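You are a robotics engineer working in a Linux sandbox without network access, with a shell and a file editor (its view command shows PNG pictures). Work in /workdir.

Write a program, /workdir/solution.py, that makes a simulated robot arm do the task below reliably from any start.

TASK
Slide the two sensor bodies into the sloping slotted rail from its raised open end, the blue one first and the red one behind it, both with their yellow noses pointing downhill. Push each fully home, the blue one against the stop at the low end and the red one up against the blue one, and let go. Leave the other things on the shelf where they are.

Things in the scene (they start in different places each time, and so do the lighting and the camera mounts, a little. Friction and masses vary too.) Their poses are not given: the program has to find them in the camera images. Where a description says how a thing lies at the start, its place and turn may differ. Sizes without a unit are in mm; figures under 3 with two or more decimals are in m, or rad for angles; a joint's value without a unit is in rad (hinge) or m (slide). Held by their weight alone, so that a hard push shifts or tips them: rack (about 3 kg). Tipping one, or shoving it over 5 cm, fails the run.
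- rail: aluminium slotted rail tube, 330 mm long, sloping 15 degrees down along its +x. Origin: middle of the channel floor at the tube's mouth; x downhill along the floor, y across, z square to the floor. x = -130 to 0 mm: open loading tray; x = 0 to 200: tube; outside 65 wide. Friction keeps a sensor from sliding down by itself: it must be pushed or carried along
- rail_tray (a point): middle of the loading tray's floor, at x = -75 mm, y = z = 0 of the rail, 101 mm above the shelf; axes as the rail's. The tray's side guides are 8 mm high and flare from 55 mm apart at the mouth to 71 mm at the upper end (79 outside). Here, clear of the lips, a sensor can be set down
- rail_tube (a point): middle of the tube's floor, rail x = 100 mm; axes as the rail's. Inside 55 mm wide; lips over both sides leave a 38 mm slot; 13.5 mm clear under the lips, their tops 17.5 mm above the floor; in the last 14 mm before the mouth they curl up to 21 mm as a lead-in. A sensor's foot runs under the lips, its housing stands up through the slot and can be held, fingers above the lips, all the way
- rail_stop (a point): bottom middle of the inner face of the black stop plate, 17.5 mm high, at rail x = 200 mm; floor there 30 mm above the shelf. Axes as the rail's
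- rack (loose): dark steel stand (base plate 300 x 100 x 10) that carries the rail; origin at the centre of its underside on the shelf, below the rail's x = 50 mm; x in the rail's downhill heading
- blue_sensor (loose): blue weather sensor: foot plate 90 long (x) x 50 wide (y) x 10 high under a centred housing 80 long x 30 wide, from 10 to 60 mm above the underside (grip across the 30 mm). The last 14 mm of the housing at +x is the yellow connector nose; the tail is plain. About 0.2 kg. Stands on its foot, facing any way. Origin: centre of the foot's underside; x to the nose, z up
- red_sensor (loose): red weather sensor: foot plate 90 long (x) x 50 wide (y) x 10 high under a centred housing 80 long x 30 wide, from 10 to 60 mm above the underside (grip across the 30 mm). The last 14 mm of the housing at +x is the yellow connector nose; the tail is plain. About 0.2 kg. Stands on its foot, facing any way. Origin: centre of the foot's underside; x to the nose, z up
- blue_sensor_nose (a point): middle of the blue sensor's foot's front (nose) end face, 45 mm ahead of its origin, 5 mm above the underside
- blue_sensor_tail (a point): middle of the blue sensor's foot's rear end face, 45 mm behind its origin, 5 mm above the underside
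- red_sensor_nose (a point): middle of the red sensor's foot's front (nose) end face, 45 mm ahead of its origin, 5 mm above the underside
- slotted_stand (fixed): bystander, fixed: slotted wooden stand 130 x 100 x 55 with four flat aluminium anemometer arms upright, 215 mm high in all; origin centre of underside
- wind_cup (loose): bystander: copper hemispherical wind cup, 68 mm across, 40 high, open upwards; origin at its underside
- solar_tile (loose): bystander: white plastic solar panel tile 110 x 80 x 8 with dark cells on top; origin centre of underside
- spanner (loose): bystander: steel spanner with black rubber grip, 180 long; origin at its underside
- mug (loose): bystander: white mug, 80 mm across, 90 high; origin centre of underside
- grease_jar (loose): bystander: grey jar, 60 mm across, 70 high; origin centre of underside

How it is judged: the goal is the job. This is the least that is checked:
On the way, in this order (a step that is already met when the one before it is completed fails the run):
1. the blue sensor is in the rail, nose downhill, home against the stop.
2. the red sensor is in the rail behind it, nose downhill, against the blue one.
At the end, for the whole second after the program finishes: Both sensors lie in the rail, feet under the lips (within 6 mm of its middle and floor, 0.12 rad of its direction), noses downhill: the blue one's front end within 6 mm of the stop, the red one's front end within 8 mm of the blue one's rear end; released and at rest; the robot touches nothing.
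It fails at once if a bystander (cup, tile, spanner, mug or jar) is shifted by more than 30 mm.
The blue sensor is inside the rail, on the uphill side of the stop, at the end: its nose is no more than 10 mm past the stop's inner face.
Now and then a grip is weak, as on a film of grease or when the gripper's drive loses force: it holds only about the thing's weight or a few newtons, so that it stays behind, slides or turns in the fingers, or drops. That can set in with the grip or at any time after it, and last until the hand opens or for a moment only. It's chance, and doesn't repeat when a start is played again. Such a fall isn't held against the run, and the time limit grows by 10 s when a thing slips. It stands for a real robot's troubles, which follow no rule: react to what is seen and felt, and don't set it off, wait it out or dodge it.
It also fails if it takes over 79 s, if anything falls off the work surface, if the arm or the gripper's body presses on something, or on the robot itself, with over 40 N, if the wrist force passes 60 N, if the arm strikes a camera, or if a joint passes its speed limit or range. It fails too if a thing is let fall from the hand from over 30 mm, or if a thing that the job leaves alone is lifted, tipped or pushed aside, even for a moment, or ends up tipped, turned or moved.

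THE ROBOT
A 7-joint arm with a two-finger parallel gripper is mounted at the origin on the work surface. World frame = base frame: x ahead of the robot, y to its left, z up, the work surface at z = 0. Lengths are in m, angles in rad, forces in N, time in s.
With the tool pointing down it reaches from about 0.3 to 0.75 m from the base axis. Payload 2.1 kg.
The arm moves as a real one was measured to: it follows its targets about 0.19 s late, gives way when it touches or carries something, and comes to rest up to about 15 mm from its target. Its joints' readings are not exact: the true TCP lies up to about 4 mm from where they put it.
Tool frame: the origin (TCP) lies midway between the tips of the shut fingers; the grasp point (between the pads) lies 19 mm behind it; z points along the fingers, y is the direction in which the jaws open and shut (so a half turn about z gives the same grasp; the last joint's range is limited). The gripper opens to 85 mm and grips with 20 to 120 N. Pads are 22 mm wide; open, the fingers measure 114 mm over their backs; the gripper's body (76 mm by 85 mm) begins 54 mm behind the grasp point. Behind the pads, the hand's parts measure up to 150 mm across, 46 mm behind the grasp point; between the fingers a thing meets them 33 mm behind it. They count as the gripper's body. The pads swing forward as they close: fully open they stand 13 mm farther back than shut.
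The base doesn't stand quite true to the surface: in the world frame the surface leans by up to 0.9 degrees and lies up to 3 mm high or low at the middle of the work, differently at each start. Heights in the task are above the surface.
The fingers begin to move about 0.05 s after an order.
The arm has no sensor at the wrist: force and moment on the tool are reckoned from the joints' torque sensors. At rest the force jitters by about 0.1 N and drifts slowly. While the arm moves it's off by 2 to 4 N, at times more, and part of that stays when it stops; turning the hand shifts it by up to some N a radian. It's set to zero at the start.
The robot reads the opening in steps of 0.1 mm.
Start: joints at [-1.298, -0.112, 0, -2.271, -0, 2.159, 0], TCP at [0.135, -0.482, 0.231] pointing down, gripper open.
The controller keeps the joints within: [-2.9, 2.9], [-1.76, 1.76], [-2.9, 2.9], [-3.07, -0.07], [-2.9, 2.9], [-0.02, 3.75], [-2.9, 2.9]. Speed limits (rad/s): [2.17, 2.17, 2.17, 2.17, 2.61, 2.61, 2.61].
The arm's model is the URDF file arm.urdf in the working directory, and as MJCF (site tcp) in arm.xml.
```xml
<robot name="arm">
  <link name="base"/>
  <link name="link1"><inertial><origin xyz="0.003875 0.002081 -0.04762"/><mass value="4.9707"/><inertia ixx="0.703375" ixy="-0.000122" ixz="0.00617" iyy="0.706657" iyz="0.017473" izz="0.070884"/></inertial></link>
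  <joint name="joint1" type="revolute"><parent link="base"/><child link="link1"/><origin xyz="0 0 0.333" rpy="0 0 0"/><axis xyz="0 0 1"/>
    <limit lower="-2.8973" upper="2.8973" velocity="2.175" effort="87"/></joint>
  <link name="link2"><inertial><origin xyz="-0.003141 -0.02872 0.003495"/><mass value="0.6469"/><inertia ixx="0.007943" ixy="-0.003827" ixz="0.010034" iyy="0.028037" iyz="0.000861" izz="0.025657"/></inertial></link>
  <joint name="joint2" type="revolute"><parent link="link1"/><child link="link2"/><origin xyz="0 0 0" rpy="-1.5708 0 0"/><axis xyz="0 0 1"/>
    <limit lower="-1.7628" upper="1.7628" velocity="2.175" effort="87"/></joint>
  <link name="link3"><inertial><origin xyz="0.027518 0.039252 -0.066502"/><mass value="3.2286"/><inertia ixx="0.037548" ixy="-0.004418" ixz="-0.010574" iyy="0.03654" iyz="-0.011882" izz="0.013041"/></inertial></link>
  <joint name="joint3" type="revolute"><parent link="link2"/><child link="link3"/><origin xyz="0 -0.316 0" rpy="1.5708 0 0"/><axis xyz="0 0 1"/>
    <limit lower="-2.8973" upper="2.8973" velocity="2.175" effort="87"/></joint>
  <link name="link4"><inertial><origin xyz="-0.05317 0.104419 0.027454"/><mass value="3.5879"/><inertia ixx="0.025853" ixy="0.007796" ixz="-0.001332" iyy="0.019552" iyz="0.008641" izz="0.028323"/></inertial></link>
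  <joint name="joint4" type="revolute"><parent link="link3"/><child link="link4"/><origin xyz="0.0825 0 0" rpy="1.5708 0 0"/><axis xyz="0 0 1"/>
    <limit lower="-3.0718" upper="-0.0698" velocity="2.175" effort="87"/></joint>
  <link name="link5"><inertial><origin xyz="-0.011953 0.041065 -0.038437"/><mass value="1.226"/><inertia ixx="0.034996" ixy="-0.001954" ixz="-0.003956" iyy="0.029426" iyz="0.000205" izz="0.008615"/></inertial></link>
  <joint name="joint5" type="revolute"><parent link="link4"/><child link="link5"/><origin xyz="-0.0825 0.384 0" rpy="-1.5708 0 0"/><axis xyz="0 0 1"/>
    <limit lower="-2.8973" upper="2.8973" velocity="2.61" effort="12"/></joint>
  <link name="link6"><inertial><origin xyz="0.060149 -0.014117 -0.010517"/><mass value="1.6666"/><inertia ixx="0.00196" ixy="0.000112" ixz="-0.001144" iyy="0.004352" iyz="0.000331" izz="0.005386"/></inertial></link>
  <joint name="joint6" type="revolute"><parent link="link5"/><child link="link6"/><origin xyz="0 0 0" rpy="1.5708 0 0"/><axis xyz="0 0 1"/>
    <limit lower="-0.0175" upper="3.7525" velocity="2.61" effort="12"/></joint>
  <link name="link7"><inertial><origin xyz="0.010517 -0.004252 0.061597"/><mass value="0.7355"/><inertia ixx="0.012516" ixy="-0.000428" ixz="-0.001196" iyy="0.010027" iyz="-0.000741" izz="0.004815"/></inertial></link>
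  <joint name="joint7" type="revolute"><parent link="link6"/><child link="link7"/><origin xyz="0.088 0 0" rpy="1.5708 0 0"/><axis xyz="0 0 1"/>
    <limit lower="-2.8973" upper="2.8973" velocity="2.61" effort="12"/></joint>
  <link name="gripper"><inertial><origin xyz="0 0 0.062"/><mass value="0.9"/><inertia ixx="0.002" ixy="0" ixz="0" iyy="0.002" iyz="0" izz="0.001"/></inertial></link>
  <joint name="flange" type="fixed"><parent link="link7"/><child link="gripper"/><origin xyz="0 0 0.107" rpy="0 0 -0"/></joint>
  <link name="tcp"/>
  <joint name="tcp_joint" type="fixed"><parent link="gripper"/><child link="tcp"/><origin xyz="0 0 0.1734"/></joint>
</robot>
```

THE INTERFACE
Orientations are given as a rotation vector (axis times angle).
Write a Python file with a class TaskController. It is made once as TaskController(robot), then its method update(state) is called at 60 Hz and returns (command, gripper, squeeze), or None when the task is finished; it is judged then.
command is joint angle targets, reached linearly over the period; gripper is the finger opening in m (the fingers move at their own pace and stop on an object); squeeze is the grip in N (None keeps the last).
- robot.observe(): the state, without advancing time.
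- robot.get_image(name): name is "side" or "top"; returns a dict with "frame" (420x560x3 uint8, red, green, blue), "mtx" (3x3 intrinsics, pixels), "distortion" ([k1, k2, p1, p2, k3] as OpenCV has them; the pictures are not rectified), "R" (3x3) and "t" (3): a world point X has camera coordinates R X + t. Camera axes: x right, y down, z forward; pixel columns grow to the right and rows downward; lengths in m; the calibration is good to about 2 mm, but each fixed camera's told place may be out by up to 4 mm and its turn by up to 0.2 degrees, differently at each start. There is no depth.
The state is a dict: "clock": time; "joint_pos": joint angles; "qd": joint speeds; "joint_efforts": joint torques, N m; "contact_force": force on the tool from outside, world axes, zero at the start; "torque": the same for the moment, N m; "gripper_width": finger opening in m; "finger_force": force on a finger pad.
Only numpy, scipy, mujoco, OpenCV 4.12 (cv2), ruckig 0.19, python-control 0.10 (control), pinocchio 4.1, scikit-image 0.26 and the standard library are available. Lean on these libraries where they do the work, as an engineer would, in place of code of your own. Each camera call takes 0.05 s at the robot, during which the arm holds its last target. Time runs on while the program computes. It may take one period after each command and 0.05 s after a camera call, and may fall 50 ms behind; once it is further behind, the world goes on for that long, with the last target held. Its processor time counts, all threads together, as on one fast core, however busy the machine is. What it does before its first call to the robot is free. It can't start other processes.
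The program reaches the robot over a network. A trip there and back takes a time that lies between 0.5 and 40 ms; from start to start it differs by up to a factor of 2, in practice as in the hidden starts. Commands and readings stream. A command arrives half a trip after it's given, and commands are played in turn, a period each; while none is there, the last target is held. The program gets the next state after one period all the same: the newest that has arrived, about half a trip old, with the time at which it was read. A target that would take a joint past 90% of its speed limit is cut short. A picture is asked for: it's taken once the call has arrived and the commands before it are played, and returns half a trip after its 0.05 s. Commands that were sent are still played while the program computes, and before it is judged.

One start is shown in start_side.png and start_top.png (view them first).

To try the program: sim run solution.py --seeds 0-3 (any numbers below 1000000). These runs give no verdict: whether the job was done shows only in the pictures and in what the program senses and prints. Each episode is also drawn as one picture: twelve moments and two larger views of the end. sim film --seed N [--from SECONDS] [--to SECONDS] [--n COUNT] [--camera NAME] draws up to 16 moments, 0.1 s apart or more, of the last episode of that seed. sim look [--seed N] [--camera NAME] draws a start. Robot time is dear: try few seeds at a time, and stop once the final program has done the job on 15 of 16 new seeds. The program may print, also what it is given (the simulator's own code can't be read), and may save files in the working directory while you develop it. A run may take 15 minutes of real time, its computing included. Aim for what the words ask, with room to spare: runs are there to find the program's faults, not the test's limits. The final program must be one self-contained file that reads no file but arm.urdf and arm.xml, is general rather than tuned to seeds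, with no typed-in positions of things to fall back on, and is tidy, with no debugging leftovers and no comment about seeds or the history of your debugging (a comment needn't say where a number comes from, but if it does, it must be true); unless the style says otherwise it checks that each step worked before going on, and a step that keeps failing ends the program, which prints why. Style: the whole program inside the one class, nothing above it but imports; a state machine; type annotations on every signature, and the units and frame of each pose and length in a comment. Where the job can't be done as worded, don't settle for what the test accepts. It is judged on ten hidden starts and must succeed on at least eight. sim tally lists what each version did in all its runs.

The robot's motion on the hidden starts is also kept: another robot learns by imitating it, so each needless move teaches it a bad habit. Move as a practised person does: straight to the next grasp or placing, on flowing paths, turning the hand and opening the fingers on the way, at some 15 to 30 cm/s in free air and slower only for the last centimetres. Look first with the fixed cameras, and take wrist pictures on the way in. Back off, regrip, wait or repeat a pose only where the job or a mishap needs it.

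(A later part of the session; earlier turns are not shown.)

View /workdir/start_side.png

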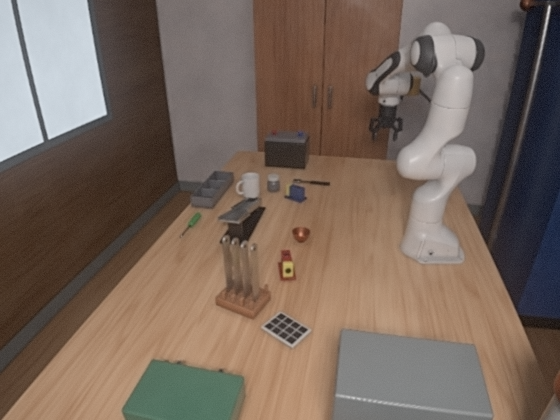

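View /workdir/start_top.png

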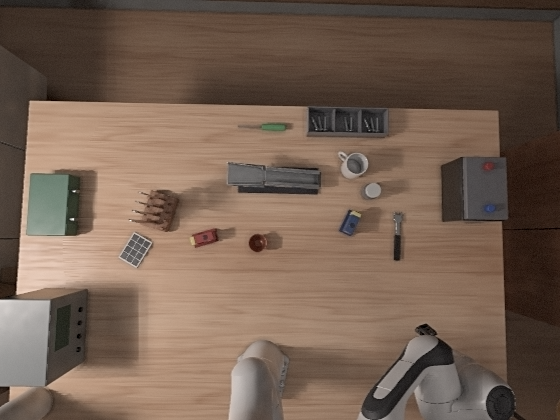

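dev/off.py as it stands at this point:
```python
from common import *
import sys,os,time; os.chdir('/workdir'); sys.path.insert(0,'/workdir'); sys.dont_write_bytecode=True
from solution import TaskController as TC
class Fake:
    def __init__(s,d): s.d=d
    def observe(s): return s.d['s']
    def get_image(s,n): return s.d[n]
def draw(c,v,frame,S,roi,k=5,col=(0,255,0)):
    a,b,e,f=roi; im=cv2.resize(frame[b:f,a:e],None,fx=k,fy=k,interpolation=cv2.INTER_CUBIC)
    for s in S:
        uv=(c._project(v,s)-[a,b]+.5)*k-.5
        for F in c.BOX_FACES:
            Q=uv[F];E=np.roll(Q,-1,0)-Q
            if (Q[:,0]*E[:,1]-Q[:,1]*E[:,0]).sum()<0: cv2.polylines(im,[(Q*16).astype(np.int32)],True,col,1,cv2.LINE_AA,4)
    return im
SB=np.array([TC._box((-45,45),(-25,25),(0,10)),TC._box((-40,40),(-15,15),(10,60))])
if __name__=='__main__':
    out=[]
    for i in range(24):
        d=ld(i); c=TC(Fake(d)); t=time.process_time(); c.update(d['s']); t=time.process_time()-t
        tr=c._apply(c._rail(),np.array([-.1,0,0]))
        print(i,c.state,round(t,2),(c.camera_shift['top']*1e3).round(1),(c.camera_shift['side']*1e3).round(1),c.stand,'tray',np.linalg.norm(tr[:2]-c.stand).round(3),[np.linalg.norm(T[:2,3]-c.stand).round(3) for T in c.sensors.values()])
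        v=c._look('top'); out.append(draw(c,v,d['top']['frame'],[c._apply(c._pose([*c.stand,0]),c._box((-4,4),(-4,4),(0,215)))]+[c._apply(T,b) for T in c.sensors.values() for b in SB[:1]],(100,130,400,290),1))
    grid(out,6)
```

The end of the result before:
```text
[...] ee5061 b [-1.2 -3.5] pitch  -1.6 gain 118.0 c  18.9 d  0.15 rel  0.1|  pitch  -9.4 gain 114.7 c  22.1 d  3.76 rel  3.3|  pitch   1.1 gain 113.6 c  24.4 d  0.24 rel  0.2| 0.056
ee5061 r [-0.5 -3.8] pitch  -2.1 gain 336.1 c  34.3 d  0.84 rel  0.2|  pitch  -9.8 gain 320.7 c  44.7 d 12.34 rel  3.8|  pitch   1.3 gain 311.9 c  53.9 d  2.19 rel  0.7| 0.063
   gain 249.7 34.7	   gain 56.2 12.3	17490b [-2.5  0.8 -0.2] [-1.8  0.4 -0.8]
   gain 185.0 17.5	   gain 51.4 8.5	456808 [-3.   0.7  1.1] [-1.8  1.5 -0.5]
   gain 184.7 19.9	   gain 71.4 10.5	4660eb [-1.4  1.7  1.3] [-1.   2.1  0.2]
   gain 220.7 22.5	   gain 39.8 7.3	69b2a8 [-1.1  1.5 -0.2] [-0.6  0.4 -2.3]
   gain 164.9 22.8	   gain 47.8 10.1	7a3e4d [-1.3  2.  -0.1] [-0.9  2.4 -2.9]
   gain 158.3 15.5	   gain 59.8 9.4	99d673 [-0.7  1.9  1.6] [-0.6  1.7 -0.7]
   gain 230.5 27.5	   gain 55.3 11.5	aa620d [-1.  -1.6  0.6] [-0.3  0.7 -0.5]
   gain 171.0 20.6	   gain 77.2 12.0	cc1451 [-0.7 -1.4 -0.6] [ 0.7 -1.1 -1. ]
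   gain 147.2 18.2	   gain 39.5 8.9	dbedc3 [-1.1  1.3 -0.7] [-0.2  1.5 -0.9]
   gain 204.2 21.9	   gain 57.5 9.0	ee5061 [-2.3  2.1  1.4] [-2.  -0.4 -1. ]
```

```bash
cd /workdir; mkdir -p data/look; for s in $(seq 100 199); do p=$(sim look --seed $s --camera top | awk '{print $2}'); mv $p data/look/$s.png; done; cd dev; cat > clr.py <<'E'
from off import *
import io,contextlib
base=ld(2); rows=[]
for s in range(100,200):
    d=dict(base); d['top']=dict(base['top']); d['top']['frame']=cv2.imread(f'data/look/{s}.png')[...,::-1].copy()
    c=TC(Fake(d)); top=c._look('top'); c.rack=c._find_rack(top)
    if c.rack is None: print(s,'no rack'); continue
    brown=np.clip(14*top.paint/np.maximum(top.wood,.3)-.7,0,1)*(top.wood>.7*top.light); st=c._find_rectangle(top,brown,.03,.135,.105)[:2]
    tr=c._apply(c._rail(),np.array([[x,y,0] for x in np.arange(-.13,.06,.01) for y in (-.04,.04)]))
    for n in c.ORDER:
        with contextlib.redirect_stdout(io.StringIO()) as o: T=c._find_sensor(n,top)
        g=[float(x) for x in o.getvalue().split()[1:]]
        L=c._apply(np.linalg.inv(T),tr); gap=np.hypot(np.maximum(abs(L[:,0])-.02,0),np.maximum(abs(L[:,1])-.073,0)).min()
        rows.append((s,n=='red',gap,np.linalg.norm(T[:2,3]-st),np.linalg.norm(c._apply(c._rail(),np.array([-.1,0,0]))[:2]-st),g[0]/(g[0]+g[1]),*T[:2,3],*c.rack[:2,3],np.arctan2(c.rack[1,0],c.rack[0,0]),*st))
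R=np.array(rows)
for k in (2,3,4,5): print(R[np.argsort(R[:,k])[:8]][:,[0,1,k]].T)
print(R.min(0),R.max(0),sep='\n')
E
OMP_NUM_THREADS=1 python3 clr.py
```

```text
[[151.     177.     196.     106.     126.     111.     185.     135.    ]
 [  0.       0.       0.       0.       0.       0.       0.       0.    ]
 [  0.       0.       0.0002   0.0025   0.0041   0.0164   0.0178   0.0191]]
[[118.     143.     183.     120.     167.     186.     189.     166.    ]
 [  1.       1.       1.       0.       1.       1.       1.       0.    ]
 [  0.0087   0.0171   0.0184   0.1326   0.139    0.1396   0.1444   0.1529]]
[[179.     179.     104.     104.     162.     162.     105.     105.    ]
 [  1.       0.       1.       0.       1.       0.       1.       0.    ]
 [  0.1058   0.1058   0.1094   0.1094   0.1129   0.1129   0.115    0.115 ]]
[[118.     185.     113.     139.     119.     120.     157.     109.    ]
 [  1.       0.       1.       0.       0.       0.       0.       1.    ]
 [  0.5331   0.5728   0.5769   0.5985   0.6139   0.6345   0.6379   0.7589]]
[100.       0.       0.       0.0087   0.1058   0.5331   0.3113  -0.356    0.4998  -0.1421  -1.7686   0.372    0.15  ]
[199.       1.       0.4639   0.8481   0.4869   0.9446   0.5804   0.511    0.7027   0.1931   1.5743   0.684    0.534 ]
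```

```bash
cd /workdir/dev; cat > clr2.py <<'E'
from off import *
base=ld(2); out=[]
for s in map(int,sys.argv[1:]):
    d=dict(base); d['top']=dict(base['top']); d['top']['frame']=cv2.imread(f'data/look/{s}.png')[...,::-1].copy()
    c=TC(Fake(d)); top=c._look('top'); c.rack=c._find_rack(top)
    brown=np.clip(14*top.paint/np.maximum(top.wood,.3)-.7,0,1)*(top.wood>.7*top.light); st=c._find_rectangle(top,brown,.03,.135,.105)[:2]
    S=[c._apply(c._pose([*st,0]),c._box((-4,4),(-4,4),(0,215))),c._apply(c._rail(),c._box((-130,0),(-40,40),(0,1)))]+[c._apply(c._find_sensor(n,top),SB[0]) for n in c.ORDER]
    im=draw(c,top,d['top']['frame'],S,(90,125,400,290),2); cv2.putText(im,str(s),(5,20),0,.7,(255,255,0),2); out.append(im)
grid(out,3)
E
python3 clr2.py 118 143 183 151 177 196 106 126 185 113 139 119 >/dev/null; sed -i 's/^print(R.min/print(R[R[:,10]>0][:,0]); print(R.min/' clr.py
```

View /tmp/m.png

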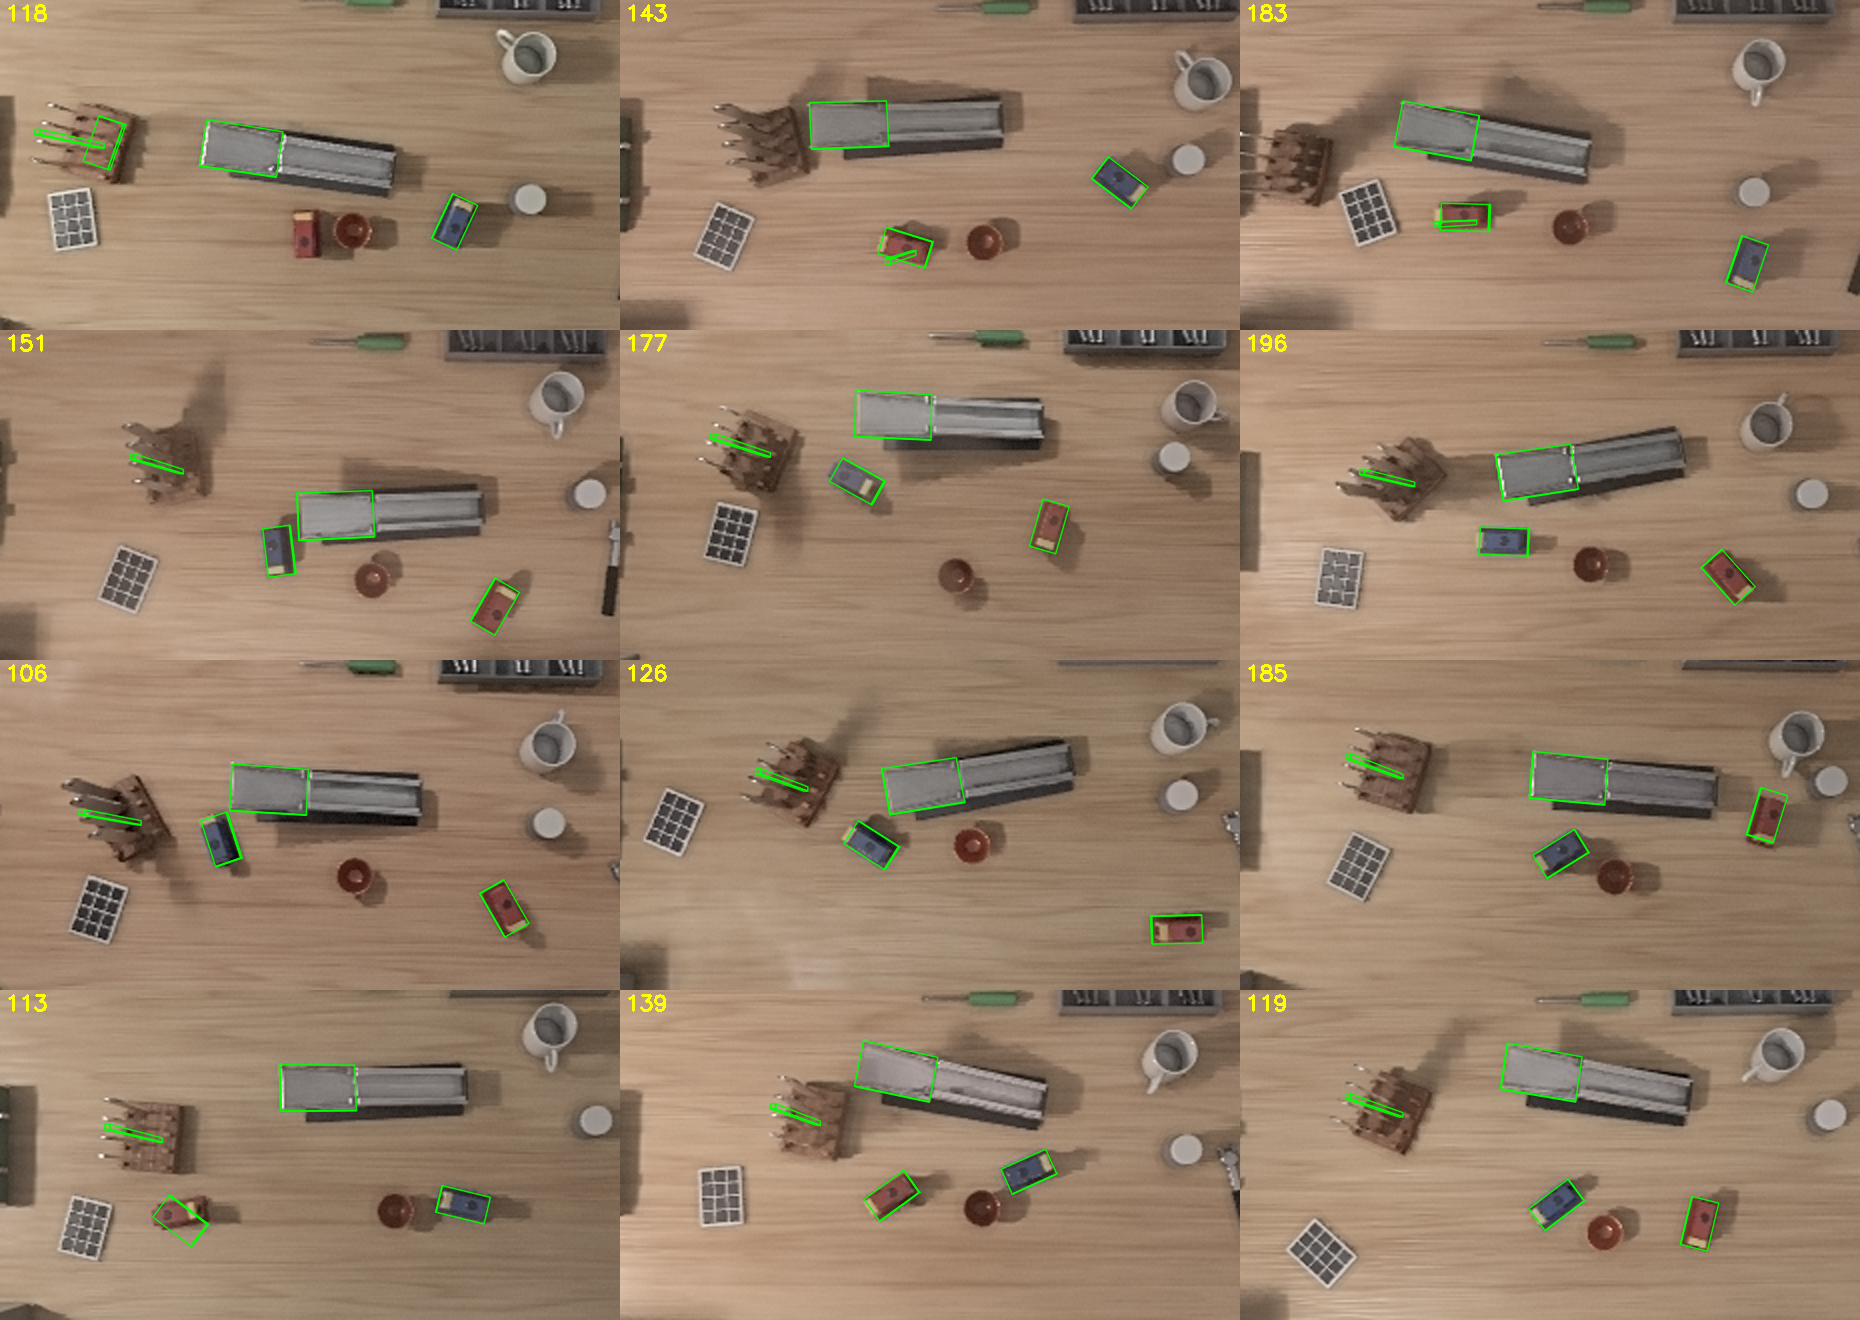

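```bash
cd /workdir/dev; OMP_NUM_THREADS=1 python3 clr.py | tail -5 | head -1; cat > col.py <<'E'
from off import *
base=ld(2); out=[]
for s in map(int,sys.argv[1:]):
    d=dict(base); d['top']=dict(base['top']); f=d['top']['frame']=cv2.imread(f'data/look/{s}.png')[...,::-1].copy()
    c=TC(Fake(d)); v=c._look('top'); w=np.s_[150:290,95:400]
    g=lambda x:np.repeat(np.clip(x[w],0,255)[...,None],3,2).astype(np.uint8)
    out.append(cv2.resize(np.hstack([f[w],g(128+v.paint*250),g(64+v.wood*80)]),None,fx=2,fy=2))
    print(s,np.median(f[w],axis=(0,1)))
grid(out,1)
E
python3 col.py 118 113 185 143 183 139
```

View /tmp/m.png

```text
 [  1.       0.       1.       0.       0.       0.       0.       1.    ]
118 [156. 133. 109.]
113 [144. 123. 102.]
185 [147. 124. 102.]
143 [159. 130. 109.]
183 [155. 128. 108.]
139 [164. 136. 114.]
```

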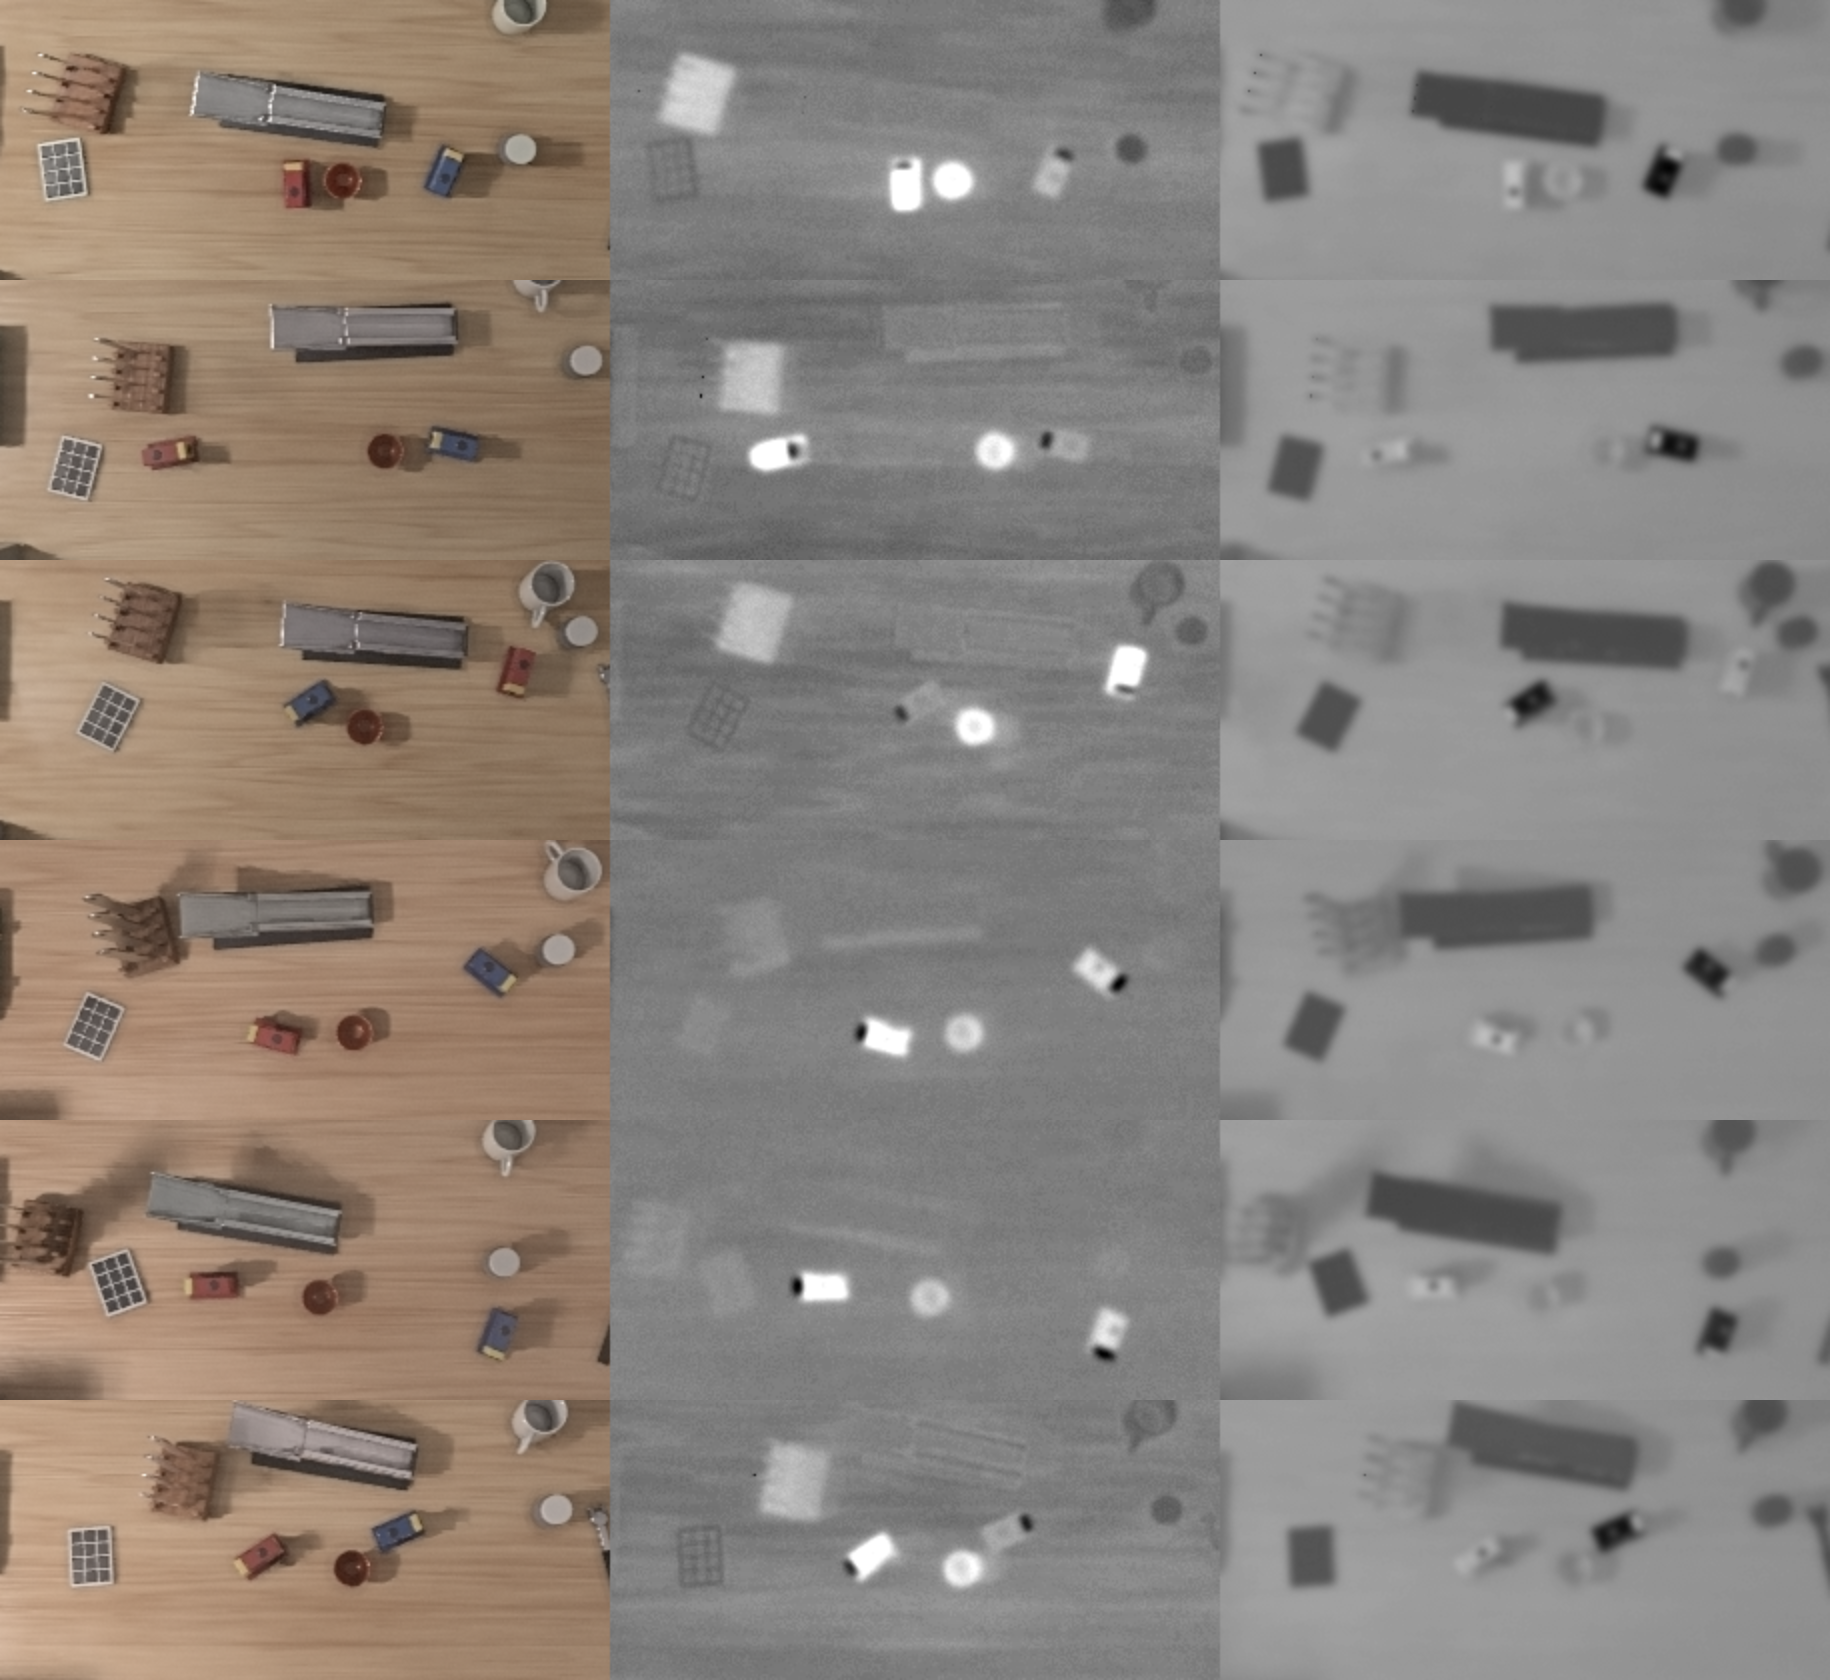

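```bash
cd /workdir/dev; cat > rk2.py <<'E'
from off import *
base=ld(2); rows=[]
for s in range(100,200):
    d=dict(base); d['top']=dict(base['top']); d['top']['frame']=cv2.imread(f'data/look/{s}.png')[...,::-1].copy()
    c=TC(Fake(d)); top=c._look('top'); res=[]; o=c._fit_rack
    c._fit_rack=lambda v,g:(res.append(o(v,g)),res[-1])[1]
    T=c._find_rack(top); rows.append((s,res[0][1],res[1][1],*T[:2,3],np.arctan2(T[1,0],T[0,0])))
R=np.array(rows); print(R[np.argsort(R[:,2]-R[:,1])[:6]]); print(R[np.argsort(R[:,2])[:4]])
E
OMP_NUM_THREADS=1 python3 rk2.py; cd ..; sim tally; cat solution.py | wc
```

```text
[[114.       0.4143   0.2862   0.6183   0.0013   1.5743]
 [151.       0.4243   0.6469   0.4998  -0.0507  -1.5163]
 [168.       0.479    0.7197   0.5703  -0.1421  -1.4719]
 [153.       0.3372   0.5796   0.6433   0.0731  -1.4568]
 [125.       0.5192   0.762    0.5409  -0.047   -1.7223]
 [132.       0.4817   0.7298   0.5831  -0.0341  -1.3926]]
[[114.       0.4143   0.2862   0.6183   0.0013   1.5743]
 [153.       0.3372   0.5796   0.6433   0.0731  -1.4568]
 [109.       0.3279   0.6028   0.6518   0.0545  -1.625 ]
 [151.       0.4243   0.6469   0.4998  -0.0507  -1.5163]]
version 1, dev/snap.py: 24 runs, on seeds 0-23; peak wrist force 0 N, highest fall 0 mm, largest shift of a thing to be left alone 0 mm
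version 2, dev/ident.py: 2 runs, on seeds 0-1; peak wrist force 2 N, highest fall 0 mm, largest shift of a thing to be left alone 0 mm
version 3, dev/wrap.py: 12 runs, on seeds 0-9; peak wrist force 13 N, highest fall 1 mm, largest shift of a thing to be left alone 0 mm
The program as it stands hasn't run.
    775    4808   41557
```

```bash
cd /workdir/dev; cat > rk3.py <<'E'
from off import *
base=ld(2); out=[]
for s in (114,153,109):
    d=dict(base); d['top']=dict(base['top']); f=d['top']['frame']=cv2.imread(f'data/look/{s}.png')[...,::-1].copy()
    c=TC(Fake(d)); top=c._look('top'); grey=np.clip(2.5*(0.65-top.wood/np.maximum(top.light,.4)),0,1); x,y,yaw=c._find_rectangle(top,grey,.05,.335,.1); print(x,y,yaw)
    S=[c._apply(c._pose([x,y,0],yaw),c._box((-167,167),(-50,50),(49,50)))]
    out+=[draw(c,top,f,S,(180,130,350,220),5),draw(c,top,np.repeat((grey*255).astype(np.uint8)[...,None],3,2),S,(180,130,350,220),5)]
grid(out,2)
E
python3 rk3.py
```

View /tmp/m.png

```text
0.6120000000000004 -0.01799999999999946 1.5707963267948966
0.6360000000000005 0.09400000000000064 1.658062789394613
0.6520000000000005 0.07800000000000062 1.48352986419518
```

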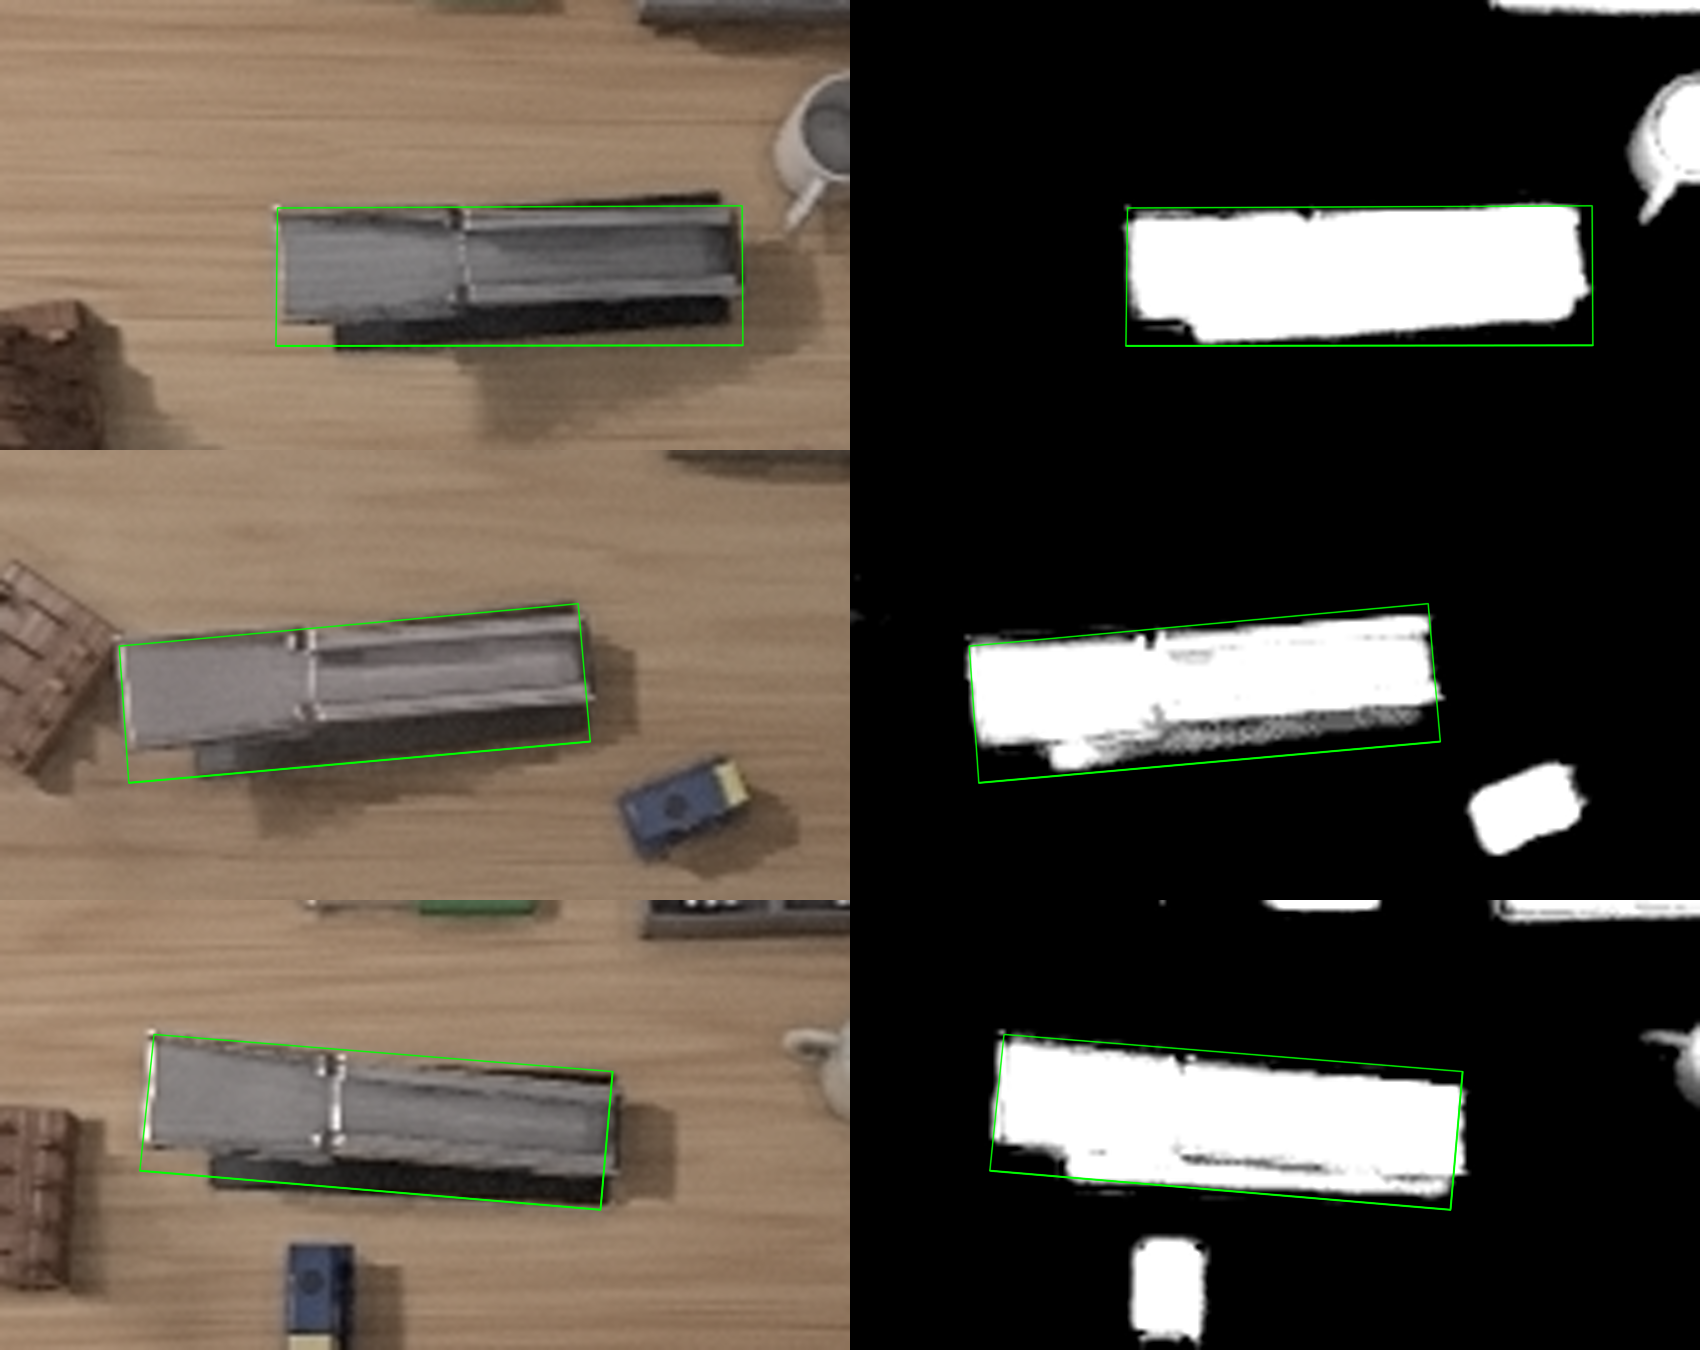

